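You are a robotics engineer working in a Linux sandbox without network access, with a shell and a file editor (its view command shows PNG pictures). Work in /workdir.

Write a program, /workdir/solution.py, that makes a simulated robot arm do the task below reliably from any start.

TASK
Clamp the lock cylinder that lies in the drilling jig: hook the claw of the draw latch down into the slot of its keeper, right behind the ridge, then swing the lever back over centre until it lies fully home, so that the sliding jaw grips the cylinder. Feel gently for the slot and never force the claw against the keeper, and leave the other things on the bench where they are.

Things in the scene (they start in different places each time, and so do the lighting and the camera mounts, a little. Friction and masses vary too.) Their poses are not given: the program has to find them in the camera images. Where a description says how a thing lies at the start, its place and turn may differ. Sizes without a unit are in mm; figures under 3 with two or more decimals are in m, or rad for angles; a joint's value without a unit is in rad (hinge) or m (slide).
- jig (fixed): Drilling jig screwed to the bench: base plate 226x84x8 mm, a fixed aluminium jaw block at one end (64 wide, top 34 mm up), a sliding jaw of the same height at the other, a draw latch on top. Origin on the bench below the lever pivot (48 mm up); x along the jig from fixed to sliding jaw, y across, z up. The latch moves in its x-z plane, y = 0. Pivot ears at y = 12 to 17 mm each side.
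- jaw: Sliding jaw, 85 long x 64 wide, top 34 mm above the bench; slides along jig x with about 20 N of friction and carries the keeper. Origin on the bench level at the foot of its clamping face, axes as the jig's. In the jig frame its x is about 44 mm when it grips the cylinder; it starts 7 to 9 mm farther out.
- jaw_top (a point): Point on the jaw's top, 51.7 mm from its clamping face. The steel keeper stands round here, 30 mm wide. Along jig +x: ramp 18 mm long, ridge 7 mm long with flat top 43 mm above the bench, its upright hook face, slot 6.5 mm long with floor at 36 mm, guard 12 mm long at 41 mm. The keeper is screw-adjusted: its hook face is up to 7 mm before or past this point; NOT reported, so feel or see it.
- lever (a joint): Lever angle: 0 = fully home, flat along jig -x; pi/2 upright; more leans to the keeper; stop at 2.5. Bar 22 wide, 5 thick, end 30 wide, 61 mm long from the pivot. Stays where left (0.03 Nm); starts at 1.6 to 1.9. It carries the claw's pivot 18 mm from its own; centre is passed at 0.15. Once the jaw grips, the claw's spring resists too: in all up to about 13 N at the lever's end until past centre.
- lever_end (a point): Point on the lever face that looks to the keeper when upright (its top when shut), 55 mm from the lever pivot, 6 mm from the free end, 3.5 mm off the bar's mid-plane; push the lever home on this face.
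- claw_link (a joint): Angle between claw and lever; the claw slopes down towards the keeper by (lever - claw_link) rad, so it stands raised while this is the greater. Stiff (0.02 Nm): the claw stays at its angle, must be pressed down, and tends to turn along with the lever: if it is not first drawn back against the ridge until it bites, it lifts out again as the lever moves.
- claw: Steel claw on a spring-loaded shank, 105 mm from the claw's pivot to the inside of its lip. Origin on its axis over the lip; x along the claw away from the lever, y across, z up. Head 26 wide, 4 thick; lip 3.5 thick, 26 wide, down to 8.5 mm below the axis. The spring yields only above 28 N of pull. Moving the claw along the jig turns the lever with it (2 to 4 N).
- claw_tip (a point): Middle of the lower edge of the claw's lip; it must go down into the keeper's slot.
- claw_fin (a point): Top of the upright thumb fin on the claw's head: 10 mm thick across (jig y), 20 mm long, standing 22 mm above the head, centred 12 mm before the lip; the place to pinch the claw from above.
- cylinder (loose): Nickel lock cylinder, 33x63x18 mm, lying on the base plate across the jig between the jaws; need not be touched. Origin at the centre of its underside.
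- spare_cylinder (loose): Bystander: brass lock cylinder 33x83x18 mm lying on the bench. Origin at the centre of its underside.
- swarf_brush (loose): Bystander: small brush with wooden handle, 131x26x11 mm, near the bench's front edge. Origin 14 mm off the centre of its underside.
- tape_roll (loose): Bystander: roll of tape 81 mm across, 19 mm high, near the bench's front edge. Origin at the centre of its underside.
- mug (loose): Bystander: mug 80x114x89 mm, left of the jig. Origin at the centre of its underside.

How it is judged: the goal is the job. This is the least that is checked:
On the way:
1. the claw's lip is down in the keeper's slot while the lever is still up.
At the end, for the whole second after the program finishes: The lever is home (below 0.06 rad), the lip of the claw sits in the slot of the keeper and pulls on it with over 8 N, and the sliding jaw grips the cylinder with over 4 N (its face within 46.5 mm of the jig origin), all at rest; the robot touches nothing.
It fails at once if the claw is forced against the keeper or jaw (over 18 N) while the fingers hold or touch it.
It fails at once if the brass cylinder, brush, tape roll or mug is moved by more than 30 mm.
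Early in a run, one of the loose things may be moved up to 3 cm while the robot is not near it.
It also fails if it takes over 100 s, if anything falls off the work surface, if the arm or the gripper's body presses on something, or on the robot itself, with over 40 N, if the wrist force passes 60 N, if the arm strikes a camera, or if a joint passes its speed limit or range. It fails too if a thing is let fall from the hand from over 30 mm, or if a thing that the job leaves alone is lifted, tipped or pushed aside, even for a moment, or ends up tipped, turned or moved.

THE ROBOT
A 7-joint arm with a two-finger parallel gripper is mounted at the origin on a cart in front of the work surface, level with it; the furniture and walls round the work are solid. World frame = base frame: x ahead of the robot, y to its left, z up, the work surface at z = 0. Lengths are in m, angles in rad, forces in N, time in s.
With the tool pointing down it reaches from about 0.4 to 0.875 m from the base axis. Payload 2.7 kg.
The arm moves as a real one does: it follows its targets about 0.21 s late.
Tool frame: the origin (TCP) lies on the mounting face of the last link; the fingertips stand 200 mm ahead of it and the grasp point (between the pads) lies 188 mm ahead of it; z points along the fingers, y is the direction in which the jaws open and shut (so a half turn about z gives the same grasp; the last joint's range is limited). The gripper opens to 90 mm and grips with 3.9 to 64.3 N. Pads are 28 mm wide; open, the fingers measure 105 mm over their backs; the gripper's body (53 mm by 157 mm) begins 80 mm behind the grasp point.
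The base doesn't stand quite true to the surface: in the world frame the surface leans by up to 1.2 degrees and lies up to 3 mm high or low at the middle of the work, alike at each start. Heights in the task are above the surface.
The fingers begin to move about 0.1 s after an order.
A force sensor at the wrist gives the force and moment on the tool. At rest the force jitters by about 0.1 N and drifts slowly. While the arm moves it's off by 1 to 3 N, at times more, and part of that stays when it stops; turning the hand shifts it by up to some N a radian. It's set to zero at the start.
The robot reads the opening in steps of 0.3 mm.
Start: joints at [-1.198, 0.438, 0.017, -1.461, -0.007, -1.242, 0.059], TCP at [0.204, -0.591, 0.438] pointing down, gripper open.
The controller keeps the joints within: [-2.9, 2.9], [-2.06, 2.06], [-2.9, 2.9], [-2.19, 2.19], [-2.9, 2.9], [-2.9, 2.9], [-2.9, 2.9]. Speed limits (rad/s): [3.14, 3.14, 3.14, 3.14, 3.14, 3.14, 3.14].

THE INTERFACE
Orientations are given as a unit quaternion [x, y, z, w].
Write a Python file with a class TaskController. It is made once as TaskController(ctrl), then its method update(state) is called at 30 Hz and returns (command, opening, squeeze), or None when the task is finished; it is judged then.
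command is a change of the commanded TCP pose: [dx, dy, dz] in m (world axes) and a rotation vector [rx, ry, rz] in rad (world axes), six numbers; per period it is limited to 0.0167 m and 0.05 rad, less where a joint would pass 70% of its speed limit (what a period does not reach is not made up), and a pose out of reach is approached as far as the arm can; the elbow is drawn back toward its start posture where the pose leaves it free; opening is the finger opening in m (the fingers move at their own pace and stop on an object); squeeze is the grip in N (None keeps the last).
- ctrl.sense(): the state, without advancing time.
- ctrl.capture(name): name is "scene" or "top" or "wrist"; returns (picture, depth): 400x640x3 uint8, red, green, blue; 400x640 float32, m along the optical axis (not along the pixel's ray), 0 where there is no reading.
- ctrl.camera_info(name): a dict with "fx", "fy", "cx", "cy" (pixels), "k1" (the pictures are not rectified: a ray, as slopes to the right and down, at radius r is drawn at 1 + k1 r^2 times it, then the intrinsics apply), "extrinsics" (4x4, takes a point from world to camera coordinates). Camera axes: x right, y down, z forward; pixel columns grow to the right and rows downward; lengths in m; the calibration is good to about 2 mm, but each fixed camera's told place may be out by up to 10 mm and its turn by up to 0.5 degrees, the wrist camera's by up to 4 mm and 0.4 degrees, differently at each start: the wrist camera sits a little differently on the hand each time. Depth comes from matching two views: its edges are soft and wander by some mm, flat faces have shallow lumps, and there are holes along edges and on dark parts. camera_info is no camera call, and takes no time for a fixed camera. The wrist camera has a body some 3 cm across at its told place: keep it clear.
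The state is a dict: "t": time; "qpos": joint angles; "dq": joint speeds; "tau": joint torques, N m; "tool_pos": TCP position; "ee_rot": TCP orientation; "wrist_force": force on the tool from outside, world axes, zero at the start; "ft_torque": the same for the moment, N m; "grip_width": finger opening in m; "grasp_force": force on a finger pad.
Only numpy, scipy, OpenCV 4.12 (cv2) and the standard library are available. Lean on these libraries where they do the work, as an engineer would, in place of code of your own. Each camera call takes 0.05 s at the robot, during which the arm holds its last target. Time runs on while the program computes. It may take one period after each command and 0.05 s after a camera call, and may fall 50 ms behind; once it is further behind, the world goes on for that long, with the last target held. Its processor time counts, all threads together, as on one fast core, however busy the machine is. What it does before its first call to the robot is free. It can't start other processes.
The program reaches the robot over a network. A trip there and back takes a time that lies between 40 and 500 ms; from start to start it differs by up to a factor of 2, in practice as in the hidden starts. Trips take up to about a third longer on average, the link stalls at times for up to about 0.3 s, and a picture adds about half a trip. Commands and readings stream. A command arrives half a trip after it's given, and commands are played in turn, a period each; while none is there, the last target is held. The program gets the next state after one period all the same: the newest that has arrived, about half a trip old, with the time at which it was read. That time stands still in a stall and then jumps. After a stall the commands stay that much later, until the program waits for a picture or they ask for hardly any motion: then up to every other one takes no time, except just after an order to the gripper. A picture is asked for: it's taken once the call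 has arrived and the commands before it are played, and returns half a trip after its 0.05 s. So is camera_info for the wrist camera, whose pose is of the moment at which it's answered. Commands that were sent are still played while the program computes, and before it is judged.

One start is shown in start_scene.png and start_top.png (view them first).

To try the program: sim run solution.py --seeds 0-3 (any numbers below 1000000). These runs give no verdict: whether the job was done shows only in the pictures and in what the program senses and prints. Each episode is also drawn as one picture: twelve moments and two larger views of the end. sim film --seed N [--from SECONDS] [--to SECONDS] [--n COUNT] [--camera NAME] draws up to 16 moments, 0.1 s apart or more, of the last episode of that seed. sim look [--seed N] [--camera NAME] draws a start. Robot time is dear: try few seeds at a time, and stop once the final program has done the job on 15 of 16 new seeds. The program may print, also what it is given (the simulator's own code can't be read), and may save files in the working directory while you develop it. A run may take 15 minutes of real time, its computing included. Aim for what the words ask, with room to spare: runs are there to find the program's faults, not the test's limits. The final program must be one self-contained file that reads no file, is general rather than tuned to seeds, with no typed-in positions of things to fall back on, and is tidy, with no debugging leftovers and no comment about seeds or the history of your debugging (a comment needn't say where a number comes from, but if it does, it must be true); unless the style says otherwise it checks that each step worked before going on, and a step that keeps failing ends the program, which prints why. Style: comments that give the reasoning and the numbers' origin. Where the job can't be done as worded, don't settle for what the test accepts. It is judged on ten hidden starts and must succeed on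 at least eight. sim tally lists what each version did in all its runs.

View /workdir/start_scene.png

View /workdir/start_top.png

```bash
cd /workdir; ls -la; sim --help; sim run --help; sim film --help; sim look --help; nproc; python3 -c "import matplotlib; print(matplotlib.__version__)"
```

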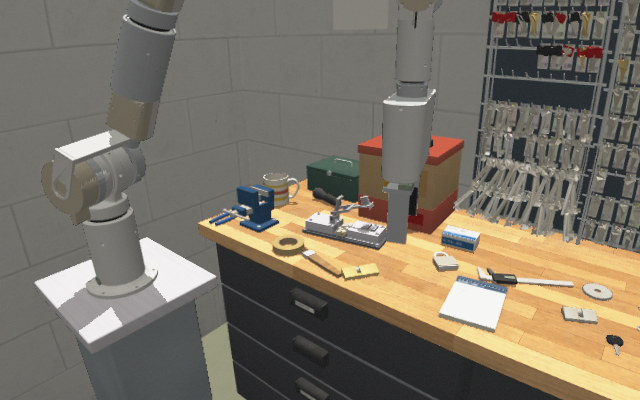

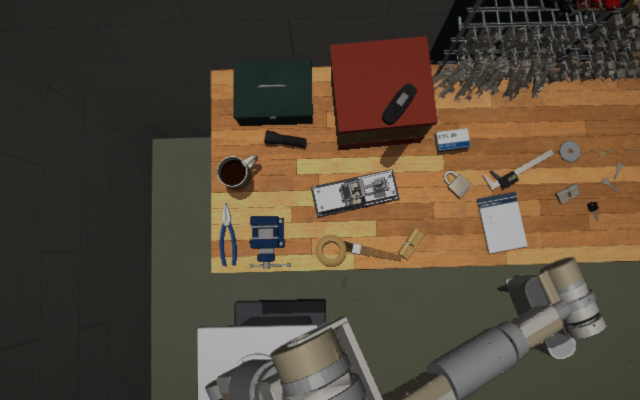

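```text
total 680
drwxr-xr-x  3 agent agent   4096 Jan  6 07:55 .
drwxr-xr-x 23 root  root    4096 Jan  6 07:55 ..
drwxr-xr-x  2 agent agent   4096 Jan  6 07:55 pics
-rw-r--r--  1 agent agent 376552 Jan  1  1970 start_scene.png
-rw-r--r--  1 agent agent 305492 Jan  1  1970 start_top.png
usage: sim [-h] {run,look,film,tally} ...

positional arguments:
  {run,look,film,tally}

options:
  -h, --help            show this help message and exit
usage: sim run [-h] [--seeds SEEDS] [--film] program

positional arguments:
  program

options:
  -h, --help     show this help message and exit
  --seeds SEEDS
  --film
usage: sim film [-h] [--seed SEED] [--from START] [--to STOP] [--n N]
                [--camera CAMERA]

options:
  -h, --help       show this help message and exit
  --seed SEED
  --from START
  --to STOP
  --n N
  --camera CAMERA
usage: sim look [-h] [--seed SEED] [--camera CAMERA]

options:
  -h, --help       show this help message and exit
  --seed SEED
  --camera CAMERA
4
Traceback (most recent call last):
  File "<string>", line 1, in <module>
    import matplotlib; print(matplotlib.__version__)
    ^^^^^^^^^^^^^^^^^
ModuleNotFoundError: No module named 'matplotlib'
```

```bash
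cd /workdir; mkdir -p data; cat > probe0.py <<'E'
import numpy as np, pickle, time
class TaskController:
    def __init__(s, ctrl):
        s.c=ctrl
    def update(s, st):
        d={'st':st}
        for n in ('scene','top','wrist'):
            d[n]=(s.c.capture(n), s.c.camera_info(n))
            print(n,d[n][1], s.c.sense()['t'])
        print(st)
        pickle.dump(d,open('data/p0_%d.pkl'%int(time.time()*1000%1e8),'wb'))
        return None
E
sim run probe0.py --seeds 0-5; ls data pics
```

```text
seed 0: ran (1.88 s)
  peaks (forces smoothed over 0.04 s; joint_speed as a share of its limit): {'wrist_N': 0.02, 'joint_speed': 0.0}
  printed:
    scene {'fx': 416.2597744558175, 'fy': 416.2597744558175, 'cx': 317.7948712539386, 'cy': 198.34089814665037, 'k1': -0.09119686992954948, 'extrinsics': array([[ 0.63682154, -0.77055898, -0.02640411, -0.45731872],
           [-0.28274031, -0.20153386, -0.9377857 ,  0.18814366],
           [ 0.71729787,  0.60466764, -0.34620919,  0.946817  ],
           [ 0.        ,  0.        ,  0.        ,  1.        ]])} 0.1333
    top {'fx': 529.3090724962171, 'fy': 529.3090724962171, 'cx': 322.54650474469344, 'cy': 204.46669090057827, 'k1': -0.044478260450253625, 'extrinsics': array([[-2.14423395e-04, -9.99955231e-01,  9.45989013e-03,
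            -1.85110267e-01],
           [-9.90915922e-01, -1.05972529e-03, -1.34478666e-01,
             4.94533684e-01],
           [ 1.34482671e-01, -9.40279113e-03, -9.90871333e-01,
             1.35564821e+00],
           [ 0.00000000e+00,  0.00000000e+00,  0.00000000e+00,
             1.00000000e+00]])} 0.3
    wrist {'fx': 314.8352591812298, 'fy': 314.8352591812298, 'cx': 320.12146417002754, 'cy': 201.12398760787497, 'k1': -0.042586093826718165, 'extrinsics': array([[-9.44962466e-01, -3.27178674e-01, -2.31255132e-04,
            -2.58191731e-02],
           [-3.16720030e-01,  9.14577909e-01,  2.51467039e-01,
             5.71360229e-01],
           [-8.20631516e-02,  2.37700157e-01, -9.67865835e-01,
             5.79571507e-01],
           [ 0.00000000e+00,  0.00000000e+00,  0.00000000e+00,
             1.00000000e+00]])} 0.55
    {'t': 0.0, 'qpos': array([-1.1979151 ,  0.43925994,  0.01658376, -1.46225033, -0.00727203,
           -1.2418234 ,  0.05852301]), 'dq': array([-0.00065311, -0.00032073, -0.00059725, -0.00032772,  0.00034579,
            0.00051387,  0.00010135]), 'tau': array([ 5.83687685e-02, -3.70030228e+01, -1.05883159e+00,  1.13473511e+01,
           -5.48449684e-01, -3.01541749e-02,  4.58187007e-03]), 'tool_pos': array([ 0.20358072, -0.5908293 ,  0.43732327]), 'ee_rot': array([ 8.14149035e-01, -5.80655350e-01, -6.64713932e-04, -5.20550686e-04]), 'wrist_force': array([0., 0., 0.]), 'ft_torque': array([-0.00447118, -0.00289213, -0.00672537]), 'grasp_force': 0.0, 'grip_width': 0.08962800000000001}
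seed 1: ran (2.12 s)
  peaks (forces smoothed over 0.04 s; joint_speed as a share of its limit): {'wrist_N': 0.02, 'joint_speed': 0.0}
  printed:
    scene {'fx': 416.2597744558175, 'fy': 416.2597744558175, 'cx': 317.7948712539386, 'cy': 198.34089814665037, 'k1': -0.09119686992954948, 'extrinsics': array([[ 0.64266682, -0.76614104,  0.00269512, -0.46229466],
           [-0.26313156, -0.22402533, -0.93838928,  0.18294557],
           [ 0.71954231,  0.60236248, -0.34556954,  0.92011232],
           [ 0.        ,  0.        ,  0.        ,  1.        ]])} 0.175
    top {'fx': 529.3090724962171, 'fy': 529.3090724962171, 'cx': 322.54650474469344, 'cy': 204.46669090057827, 'k1': -0.044478260450253625, 'extrinsics': array([[-0.01907501, -0.99977151,  0.00964744, -0.18880319],
           [-0.99370216,  0.01789181, -0.11061602,  0.4591667 ],
           [ 0.11041814, -0.01169668, -0.99381639,  1.35972505],
           [ 0.        ,  0.        ,  0.        ,  1.        ]])} 0.4083
    wrist {'fx': 314.8352591812298, 'fy': 314.8352591812298, 'cx': 320.12146417002754, 'cy': 201.12398760787497, 'k1': -0.042586093826718165, 'extrinsics': array([[-9.44962470e-01, -3.27178663e-01, -2.30842596e-04,
            -2.58196640e-02],
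           [-3.16719920e-01,  9.14577944e-01,  2.51467047e-01,
             5.71360403e-01],
           [-8.20635286e-02,  2.37700034e-01, -9.67865833e-01,
             5.79570477e-01],
           [ 0.00000000e+00,  0.00000000e+00,  0.00000000e+00,
             1.00000000e+00]])} 0.7583
    {'t': 0.0, 'qpos': array([-1.19790039,  0.43927342,  0.01656324, -1.46226498, -0.00726787,
           -1.2417845 ,  0.05849394]), 'dq': array([-5.60913092e-04, -8.65959994e-05,  6.05581042e-04,  2.17683618e-04,
            4.24932805e-04,  3.53203915e-05,  2.81973802e-04]), 'tau': array([ 5.90411441e-02, -3.69980197e+01, -1.05642641e+00,  1.13533068e+01,
           -5.43992975e-01, -2.82326291e-02,  4.50353478e-03]), 'tool_pos': array([ 0.20358123, -0.59083132,  0.4373095 ]), 'ee_rot': array([ 8.14155996e-01, -5.80645599e-01, -6.61405847e-04, -5.15817477e-04]), 'wrist_force': array([0., 0., 0.]), 'ft_torque': array([ 0.00663666, -0.01518437,  0.00449245]), 'grasp_force': 0.0, 'grip_width': 0.08962800000000001}
seed 2: ran (2.02 s)
  peaks (forces smoothed over 0.04 s; joint_speed as a share of its limit): {'wrist_N': 0.02, 'joint_speed': 0.0}
  printed:
    scene {'fx': 416.2597744558175, 'fy': 416.2597744558175, 'cx': 317.7948712539386, 'cy': 198.34089814665037, 'k1': -0.09119686992954948, 'extrinsics': array([[ 0.64384069, -0.76511677,  0.00809224, -0.46105826],
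           [-0.2643996 , -0.23239004, -0.93599558,  0.16944288],
           [ 0.71802647,  0.60049246, -0.35191874,  0.95028325],
           [ 0.        ,  0.        ,  0.        ,  1.        ]])} 0.15
    top {'fx': 529.3090724962171, 'fy': 529.3090724962171, 'cx': 322.54650474469344, 'cy': 204.46669090057827, 'k1': -0.044478260450253625, 'extrinsics': array([[-2.98466006e-02, -9.99554491e-01,  2.70535545e-06,
            -1.81445354e-01],
           [-9.90701681e-01,  2.95818971e-02, -1.32797178e-01,
             4.86027651e-01],
           [ 1.32737936e-01, -3.96622454e-03, -9.91143234e-01,
             1.38504252e+00],
           [ 0.00000000e+00,  0.00000000e+00,  0.00000000e+00,
             1.00000000e+00]])} 0.3583
    wrist {'fx': 314.8352591812298, 'fy': 314.8352591812298, 'cx': 320.12146417002754, 'cy': 201.12398760787497, 'k1': -0.042586093826718165, 'extrinsics': array([[-9.44962361e-01, -3.27178978e-01, -2.31352956e-04,
            -2.58210841e-02],
           [-3.16720336e-01,  9.14577768e-01,  2.51467163e-01,
             5.71361856e-01],
           [-8.20631790e-02,  2.37700278e-01, -9.67865803e-01,
             5.79570243e-01],
           [ 0.00000000e+00,  0.00000000e+00,  0.00000000e+00,
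             1.00000000e+00]])} 0.675
    {'t': 0.0, 'qpos': array([-1.19788059,  0.43927392,  0.0165727 , -1.46225171, -0.00728387,
           -1.2417727 ,  0.05850374]), 'dq': array([ 3.70358381e-04,  1.64948256e-04,  3.02702643e-04, -7.87345454e-04,
            3.47105065e-04, -2.86367297e-04,  8.70899503e-05]), 'tau': array([ 5.82785104e-02, -3.70026120e+01, -1.06390396e+00,  1.13472966e+01,
           -5.47079028e-01, -2.98146208e-02, -8.29787416e-04]), 'tool_pos': array([ 0.20359774, -0.59083223,  0.4373149 ]), 'ee_rot': array([ 8.14162871e-01, -5.80635977e-01, -6.53948989e-04, -5.04534609e-04]), 'wrist_force': array([0., 0., 0.]), 'ft_torque': array([ 0.00167142,  0.0087199 , -0.00474919]), 'grasp_force': 0.0, 'grip_width': 0.08962800000000001}
seed 3: ran (1.83 s)
  peaks (forces smoothed over 0.04 s; joint_speed as a share of its limit): {'wrist_N': 0.02, 'joint_speed': 0.0}
  printed:
    scene {'fx': 416.2597744558175, 'fy': 416.2597744558175, 'cx': 317.7948712539386, 'cy': 198.34089814665037, 'k1': -0.09119686992954948, 'extrinsics': array([[ 0.66397194, -0.74698835,  0.03390661, -0.44892706],
           [-0.23850253, -0.25453673, -0.93719133,  0.16927527],
           [ 0.70870149,  0.61418194, -0.34716386,  0.94296702],
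           [ 0.        ,  0.        ,  0.        ,  1.        ]])} 0.1167
    top {'fx': 529.3090724962171, 'fy': 529.3090724962171, 'cx': 322.54650474469344, 'cy': 204.46669090057827, 'k1': -0.044478260450253625, 'extrinsics': array([[-0.01228687, -0.99990712,  0.00589805, -0.19512422],
           [-0.99297218,  0.01150688, -0.11778726,  0.47567963],
           [ 0.11770845, -0.00730384, -0.99302134,  1.38390204],
           [ 0.        ,  0.        ,  0.        ,  1.        ]])} 0.275
    wrist {'fx': 314.8352591812298, 'fy': 314.8352591812298, 'cx': 320.12146417002754, 'cy': 201.12398760787497, 'k1': -0.042586093826718165, 'extrinsics': array([[-9.44962446e-01, -3.27178732e-01, -2.31007334e-04,
            -2.58199289e-02],
           [-3.16720016e-01,  9.14577878e-01,  2.51467168e-01,
             5.71360684e-01],
           [-8.20634348e-02,  2.37700195e-01, -9.67865802e-01,
             5.79571000e-01],
           [ 0.00000000e+00,  0.00000000e+00,  0.00000000e+00,
             1.00000000e+00]])} 0.5
    {'t': 0.0, 'qpos': array([-1.19789486,  0.43927127,  0.01655801, -1.46225338, -0.00724807,
           -1.24179225,  0.05850838]), 'dq': array([ 4.12691320e-05,  2.89376218e-04, -1.99534457e-04, -6.40555487e-04,
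            4.16616684e-05, -8.26834613e-04,  4.87366004e-06]), 'tau': array([ 6.33579740e-02, -3.70004755e+01, -1.06129189e+00,  1.13427275e+01,
           -5.47209100e-01, -2.69106886e-02,  5.54770582e-03]), 'tool_pos': array([ 0.20358477, -0.59083114,  0.437315  ]), 'ee_rot': array([ 8.14150151e-01, -5.80653797e-01, -6.54516640e-04, -5.21189687e-04]), 'wrist_force': array([0., 0., 0.]), 'ft_torque': array([-0.00441698, -0.00614041, -0.00938975]), 'grasp_force': 0.0, 'grip_width': 0.08962800000000001}
seed 4: ran (1.87 s)
  peaks (forces smoothed over 0.04 s; joint_speed as a share of its limit): {'wrist_N': 0.02, 'joint_speed': 0.0}
  printed:
    scene {'fx': 416.2597744558175, 'fy': 416.2597744558175, 'cx': 317.7948712539386, 'cy': 198.34089814665037, 'k1': -0.09119686992954948, 'extrinsics': array([[ 0.6400456 , -0.76826319,  0.01064399, -0.46025334],
           [-0.28186872, -0.24766919, -0.92693581,  0.17366705],
           [ 0.71476686,  0.59028098, -0.37506894,  0.9336454 ],
           [ 0.        ,  0.        ,  0.        ,  1.        ]])} 0.1333
    top {'fx': 529.3090724962171, 'fy': 529.3090724962171, 'cx': 322.54650474469344, 'cy': 204.46669090057827, 'k1': -0.044478260450253625, 'extrinsics': array([[-0.03536783, -0.99930679,  0.01162176, -0.18880766],
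           [-0.9900183 ,  0.03344682, -0.13691267,  0.50015713],
           [ 0.13642905, -0.01634806, -0.99051494,  1.34084993],
           [ 0.        ,  0.        ,  0.        ,  1.        ]])} 0.2917
    wrist {'fx': 314.8352591812298, 'fy': 314.8352591812298, 'cx': 320.12146417002754, 'cy': 201.12398760787497, 'k1': -0.042586093826718165, 'extrinsics': array([[-9.44962468e-01, -3.27178668e-01, -2.31160620e-04,
            -2.58189156e-02],
           [-3.16719999e-01,  9.14577912e-01,  2.51467067e-01,
             5.71360042e-01],
           [-8.20632456e-02,  2.37700153e-01, -9.67865828e-01,
             5.79570131e-01],
           [ 0.00000000e+00,  0.00000000e+00,  0.00000000e+00,
             1.00000000e+00]])} 0.5417
    {'t': 0.0, 'qpos': array([-1.19789692,  0.43927403,  0.01656855, -1.46224158, -0.0072648 ,
           -1.24179325,  0.05847646]), 'dq': array([-2.04932186e-04, -3.39595293e-04, -3.64554257e-04, -1.79034737e-04,
            2.83460699e-04, -5.69522086e-04,  3.23902331e-06]), 'tau': array([ 6.00739643e-02, -3.70066610e+01, -1.06312019e+00,  1.13482141e+01,
           -5.49485078e-01, -2.32281246e-02, -2.04179086e-03]), 'tool_pos': array([ 0.20358815, -0.59083488,  0.43731837]), 'ee_rot': array([ 8.14163140e-01, -5.80635590e-01, -6.54090948e-04, -5.14246011e-04]), 'wrist_force': array([0., 0., 0.]), 'ft_torque': array([ 0.01744068, -0.01252662,  0.0187293 ]), 'grasp_force': 0.0, 'grip_width': 0.08962800000000001}
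seed 5: ran (1.84 s)
  peaks (forces smoothed over 0.04 s; joint_speed as a share of its limit): {'wrist_N': 0.02, 'joint_speed': 0.0}
  printed:
    scene {'fx': 416.2597744558175, 'fy': 416.2597744558175, 'cx': 317.7948712539386, 'cy': 198.34089814665037, 'k1': -0.09119686992954948, 'extrinsics': array([[ 0.63330326, -0.77388673, -0.00512951, -0.45414344],
           [-0.25789456, -0.20478717, -0.94422064,  0.20461565],
           [ 0.72966936,  0.59930088, -0.32927356,  0.91314075],
           [ 0.        ,  0.        ,  0.        ,  1.        ]])} 0.125
    top {'fx': 529.3090724962171, 'fy': 529.3090724962171, 'cx': 322.54650474469344, 'cy': 204.46669090057827, 'k1': -0.044478260450253625, 'extrinsics': array([[-0.02245126, -0.99970676,  0.00907361, -0.19039094],
           [-0.98947143,  0.0209216 , -0.14320814,  0.4868318 ],
           [ 0.14297631, -0.01219328, -0.989651  ,  1.37270102],
           [ 0.        ,  0.        ,  0.        ,  1.        ]])} 0.2833
    wrist {'fx': 314.8352591812298, 'fy': 314.8352591812298, 'cx': 320.12146417002754, 'cy': 201.12398760787497, 'k1': -0.042586093826718165, 'extrinsics': array([[-9.44962439e-01, -3.27178752e-01, -2.31376028e-04,
            -2.58208929e-02],
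           [-3.16720155e-01,  9.14577934e-01,  2.51466788e-01,
             5.71361977e-01],
           [-8.20629785e-02,  2.37699951e-01, -9.67865900e-01,
             5.79570823e-01],
           [ 0.00000000e+00,  0.00000000e+00,  0.00000000e+00,
             1.00000000e+00]])} 0.5083
    {'t': 0.0, 'qpos': array([-1.19789375,  0.43925844,  0.01656473, -1.46227581, -0.00726201,
           -1.24181173,  0.058472  ]), 'dq': array([-0.00033188, -0.00061848,  0.0001166 , -0.00033755,  0.00031956,
           -0.00123838, -0.00036229]), 'tau': array([ 6.21607501e-02, -3.70078762e+01, -1.05853476e+00,  1.13404246e+01,
           -5.50387901e-01, -3.10571357e-02,  6.62356476e-03]), 'tool_pos': array([ 0.20358309, -0.59082091,  0.43731411]), 'ee_rot': array([ 8.14164144e-01, -5.80634155e-01, -6.69593292e-04, -5.24478375e-04]), 'wrist_force': array([0., 0., 0.]), 'ft_torque': array([-0.00147394,  0.00394527,  0.0063243 ]), 'grasp_force': 0.0, 'grip_width': 0.08962800000000001}
6 run
data:
p0_22182567.pkl
p0_22182763.pkl
p0_22182777.pkl
p0_22182779.pkl
p0_22188170.pkl
p0_22188237.pkl

pics:
```

```bash
cd /workdir; cat > u.py <<'E'
import numpy as np, cv2, pickle, glob
from scipy.spatial.transform import Rotation as R
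def cloud(depth, info):
    h,w=depth.shape
    u,v=np.meshgrid(np.arange(w),np.arange(h))
    xd=(u-info['cx'])/info['fx']; yd=(v-info['cy'])/info['fy']
    x,y=xd.copy(),yd.copy()
    for _ in range(8):
        s=1+info['k1']*(x*x+y*y); x,y=xd/s,yd/s
    P=np.stack([x*depth,y*depth,depth],-1)
    T=np.linalg.inv(info['extrinsics'])
    return P@T[:3,:3].T+T[:3,3]
def proj(P,info):
    E=info['extrinsics']; c=P@E[:3,:3].T+E[:3,3]
    x=c[...,0]/c[...,2]; y=c[...,1]/c[...,2]; s=1+info['k1']*(x*x+y*y)
    return np.stack([x*s*info['fx']+info['cx'],y*s*info['fy']+info['cy']],-1)
def col(z,lo,hi,mask=None):
    im=cv2.applyColorMap((np.clip((z-lo)/(hi-lo),0,1)*255).astype(np.uint8),cv2.COLORMAP_TURBO)
    if mask is not None: im[~mask]=0
    return im
E
cat > v0.py <<'E'
from u import *
rows=[]
for f in sorted(glob.glob('data/p0*')):
    d=pickle.load(open(f,'rb'))
    (im,dp),info=d['top']
    P=cloud(dp,info)
    a=im[110:290,240:480,::-1]; b=col(P[...,2],-.01,.07,dp>0)[110:290,240:480]
    rows.append(cv2.resize(np.vstack([a,b]),None,fx=2,fy=2,interpolation=cv2.INTER_NEAREST))
    print(P[195,355], np.linalg.inv(info['extrinsics'])[:3,3], np.linalg.inv(d['scene'][1]['extrinsics'])[:3,3])
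    st=d['st']; T=np.eye(4);T[:3,:3]=R.from_quat(st['ee_rot']).as_matrix();T[:3,3]=st['tool_pos']
print((np.linalg.inv(T)@np.linalg.inv(d['wrist'][1]['extrinsics'])).round(4)); print(T.round(3))
cv2.imwrite('a.png',np.vstack([np.hstack(rows[:3]),np.hstack(rows[3:])]))
cv2.imwrite('b.png',d['wrist'][0][0][...,::-1])
E
python3 v0.py
```

View /workdir/a.png

View /workdir/b.png

```text
[ 0.49809855 -0.28808382  0.02662246] [ 0.30704221 -0.19047189  1.43142411] [-0.32983458 -0.87140982  0.50122899]
[ 0.30769042 -0.17183103  1.4115283 ] [ 0.30769042 -0.17183103  1.4115283 ] [-0.33472362 -0.88698334  0.49216008]
[ 0.50243245 -0.28328995  0.03903484] [ 0.2922452  -0.19024875  1.43731911] [-0.34067982 -0.88402449  0.49675126]
[ 0.47890141 -0.28288156  0.02763588] [ 0.30253521 -0.18107111  1.40392971] [-0.31681955 -0.86743961  0.49088289]
[ 0.50620884 -0.28814331  0.03627423] [ 0.28116792 -0.18378268  1.42994074] [-0.32591104 -0.85679897  0.49154589]
[ 0.51059451 -0.28903061  0.0666627 ] [ 0.30555611 -0.18348515  1.39880402] [-0.32380435 -0.86169684  0.51605852]
[[ 1.500e-03 -9.683e-01 -2.499e-01  7.390e-02]
 [ 1.000e+00  1.500e-03  2.000e-04  2.490e-02]
 [ 2.000e-04 -2.499e-01  9.683e-01  1.990e-02]
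 [ 0.000e+00  0.000e+00  0.000e+00  1.000e+00]]
[[ 0.326 -0.945 -0.     0.204]
 [-0.945 -0.326  0.002 -0.591]
 [-0.002 -0.    -1.     0.437]
 [ 0.     0.     0.     1.   ]]
```

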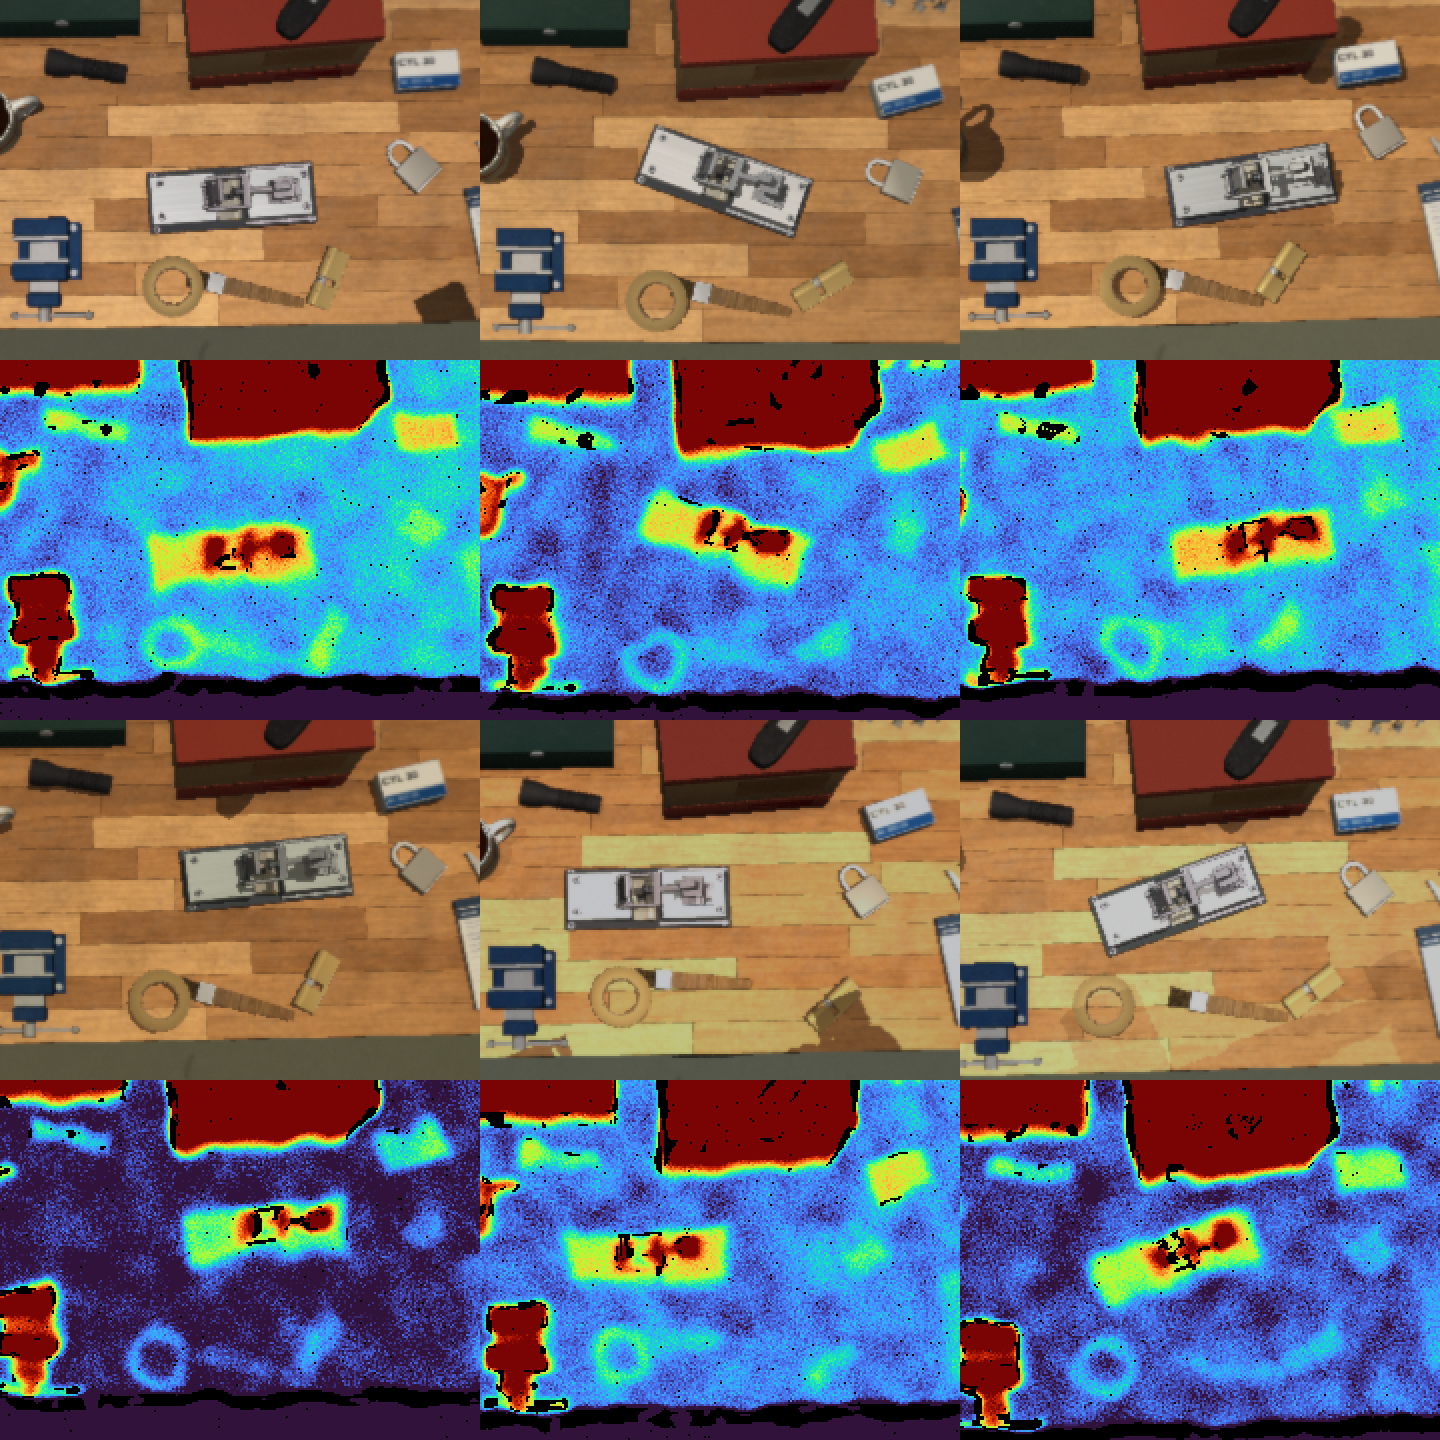

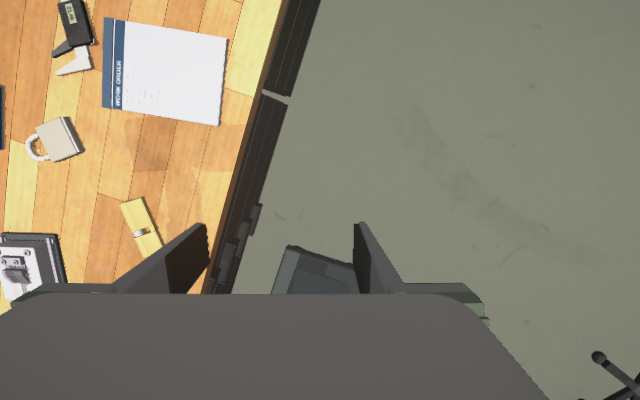

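```bash
cd /workdir; cat > probe1.py <<'E'
import numpy as np, pickle, time, cv2
from scipy.spatial.transform import Rotation as R
from scipy import ndimage as ni
def cloud(depth, info):
    h,w=depth.shape
    u,v=np.meshgrid(np.arange(w),np.arange(h))
    xd=(u-info['cx'])/info['fx']; yd=(v-info['cy'])/info['fy']
    x,y=xd.copy(),yd.copy()
    for _ in range(5):
        s=1+info['k1']*(x*x+y*y); x,y=xd/s,yd/s
    P=np.stack([x*depth,y*depth,depth],-1)
    T=np.linalg.inv(info['extrinsics'])
    return P@T[:3,:3].T+T[:3,3]
def coarse(dp,info):
    P=cloud(dp,info); ok=(dp>0)&(P[...,0]>.3)&(P[...,0]<.8)&(abs(P[...,2])<.025)
    Q=P[ok][::7]; A=np.c_[Q[:,:2],np.ones(len(Q))]; m=np.ones(len(Q),bool)
    for t in (.01,.006,.005,.005):
        c=np.linalg.lstsq(A[m],Q[m,2],rcond=None)[0]; m=abs(A@c-Q[:,2])<t
    h=P[...,2]-P[...,:2]@c[:2]-c[2]
    M=((h>.02)&(dp>0)).astype(np.uint8); M=cv2.morphologyEx(M,cv2.MORPH_CLOSE,np.ones((3,3)))
    L,n=ni.label(M); best=None
    for i in range(1,n+1):
        k=(L==i)&(dp>0)
        if k.sum()<500: continue
        q=P[k][:,:2]; mu=q.mean(0); w,V=np.linalg.eigh(np.cov(q.T)); s=np.sqrt(12*w)
        e=abs(s[0]-.068)+abs(s[1]-.215)+abs(np.median(h[k])-.036)
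        if best is None or e<best[0]:
            a=V[:,1]
            if (((q-mu)@a)*(h[k]-h[k].mean())).mean()<0: a=-a
            best=(e,mu,a,s,c)
    return best
class TaskController:
    def __init__(s, ctrl):
        s.c=ctrl; s.g=s.run(); s.open=.09; s.log=[]; s.views=[]
    def update(s, st):
        s.st=st
        try: c=next(s.g)
        except StopIteration:
            pickle.dump((s.views,s.log,s.b),open('data/p1_%d.pkl'%int(s.b[1][0]*1e5),'wb')); return None
        s.log.append((st,s.p.copy(),s.r.as_quat()))
        return c,s.open,10
    def move(s,p,r,v=.25):
        d=p-s.p; w=(r*s.r.inv()).as_rotvec()
        n=int(30*max(1.57*np.linalg.norm(d)/v,1.57*np.linalg.norm(w)/.9,.5))
        f=np.diff((1-np.cos(np.linspace(0,np.pi,n+1)))/2)
        for k in f:
            s.p=s.p+k*d; s.r=R.from_rotvec(k*w)*s.r
            yield np.r_[k*d,k*w]
    def wait(s,t):
        for _ in range(int(t*30)): yield np.zeros(6)
    def shot(s):
        yield from s.wait(.8)
        im=s.c.capture('wrist'); info=s.c.camera_info('wrist'); st=s.c.sense()
        s.views.append((im,info,st)); print(round(st['t'],2),((st['tool_pos']-s.p)*1e3).round(2),((R.from_quat(st['ee_rot'])*s.r.inv()).as_rotvec()*1e3).round(1),st['wrist_force'].round(2),st['qpos'].round(2))
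    def run(s):
        s.p=s.st['tool_pos'].copy(); s.r=R.from_quat(s.st['ee_rot'])
        s.b=b=coarse(s.c.capture('top')[1],s.c.camera_info('top')); print(b)
        ex=np.r_[b[2],0]; ez=np.array([0,0,1.]); ey=np.cross(ez,ex); c=np.r_[b[1],0]
        r0=R.from_matrix(np.c_[ex,-ey,-ez])
        yield from s.move(c+ez*.42+ex*.0,r0); yield from s.shot()
        yield from s.move(c+ez*.34-ex*.01,r0); yield from s.shot()
        yield from s.move(c+ez*.31+ex*.06,r0); yield from s.shot()
        s.open=0.0
        yield from s.move(c+ez*.34+ex*.06,r0); yield from s.wait(.5); yield from s.shot()
        s.open=0.03
        r1=R.from_rotvec(ez*np.pi/2)*r0
        yield from s.move(c+ez*.34+ex*.04-ey*0.0,r1); yield from s.shot()
        s.open=0.09
        r2=R.from_rotvec(-ez*np.pi/2)*r0
        yield from s.move(c+ez*.34+ex*.04,r0)
        yield from s.move(c+ez*.34+ex*.04-ey*0.0,r2); yield from s.shot()
E
sim run probe1.py --seeds 0-1; ls data pics
```

```text
seed 0: ran (20.73 s, 0.06 s of it while the program computed)
  peaks (forces smoothed over 0.04 s; joint_speed as a share of its limit): {'wrist_N': 1.33, 'joint_speed': 0.27}
  printed:
    (np.float64(0.006647933419374377), array([ 0.50663294, -0.28925254]), array([-0.31583872, -0.94881289]), array([0.06367453, 0.21649447]), array([-0.00188293, -0.0068805 ,  0.00128414]))
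    3.9 [0.67 0.62 0.89] [-2.7  1.   1.7] [ 2.75 -1.91 -0.56] [-0.47  0.37  0.02 -1.6  -0.01 -1.17  1.44]
    5.44 [-0.04 -0.11  0.95] [-1.7  0.6 -1. ] [ 2.51 -1.62  0.02] [-0.44  0.45 -0.   -1.7  -0.   -1.    1.45]
    6.97 [0.16 0.15 0.91] [-1.5  0.5  0.5] [ 2.81 -1.2  -0.1 ] [-0.55  0.51 -0.01 -1.68  0.01 -0.95  1.32]
    9.03 [-0.27 -0.3   0.9 ] [-1.4  0.5 -1.1] [ 3.1  -1.45 -0.05] [-0.55  0.48 -0.01 -1.65  0.01 -1.01  1.32]
    12.87 [-0.38  0.19  1.04] [-0.7 -1.2  0.2] [-4.51 -1.02 -0.04] [-0.64  0.44  0.14 -1.7  -0.07 -1.   -0.15]
    19.4 [ 0.02 -0.04  0.88] [0.6 1.7 0.1] [ 2.41 -9.24 -0.19] [-0.29  0.55 -0.34 -1.6   0.2  -1.03  2.77]
seed 1: ran (21.28 s, 0.07 s of it while the program computed)
  peaks (forces smoothed over 0.04 s; joint_speed as a share of its limit): {'wrist_N': 1.32, 'joint_speed': 0.27}
  printed:
    (np.float64(0.002423967710859988), array([ 0.5044457 , -0.32674859]), array([ 0.05356867, -0.99856417]), array([0.06699429, 0.21568599]), array([-0.00187998, -0.00050532, -0.00768456]))
    3.91 [ 0.04 -0.08  0.94] [-2.4  0.3  0.2] [-0.7   0.17 -0.24] [-0.55  0.4   0.05 -1.56 -0.02 -1.18  1.01]
    5.57 [-0.09 -0.05  0.85] [-1.7  0.2 -0.4] [-0.53 -0.08  0.66] [-0.52  0.47  0.02 -1.66 -0.01 -1.01  1.02]
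    7.23 [-0.02 -0.11  0.93] [-1.6 -0.2 -0. ] [-0.39 -0.19  0.07] [-0.61  0.57  0.02 -1.57 -0.01 -1.    0.93]
    9.39 [ 0.05 -0.09  0.98] [-2.1 -0.1  0.4] [-0.94 -0.06  0.05] [-0.61  0.54  0.02 -1.54 -0.01 -1.06  0.93]
    13.29 [-0.33  0.17  1.14] [-0.1 -1.3  0.1] [1.29 4.51 0.3 ] [-0.69  0.5   0.17 -1.61 -0.09 -1.04 -0.55]
    19.93 [-0.   -0.08  0.96] [0.2 1.7 0. ] [-5.2   1.36 -0.37] [-0.43  0.57 -0.21 -1.53  0.13 -1.06  2.41]
seed 0 drawn, picture: /workdir/pics/film_8_0.png
seed 1 drawn, picture: /workdir/pics/film_8_1.png
2 run
data:
p0_22182567.pkl
p0_22182763.pkl
p0_22182777.pkl
p0_22182779.pkl
p0_22188170.pkl
p0_22188237.pkl
p1_50444.pkl
p1_50663.pkl

pics:
film_8_0.png
film_8_1.png
```

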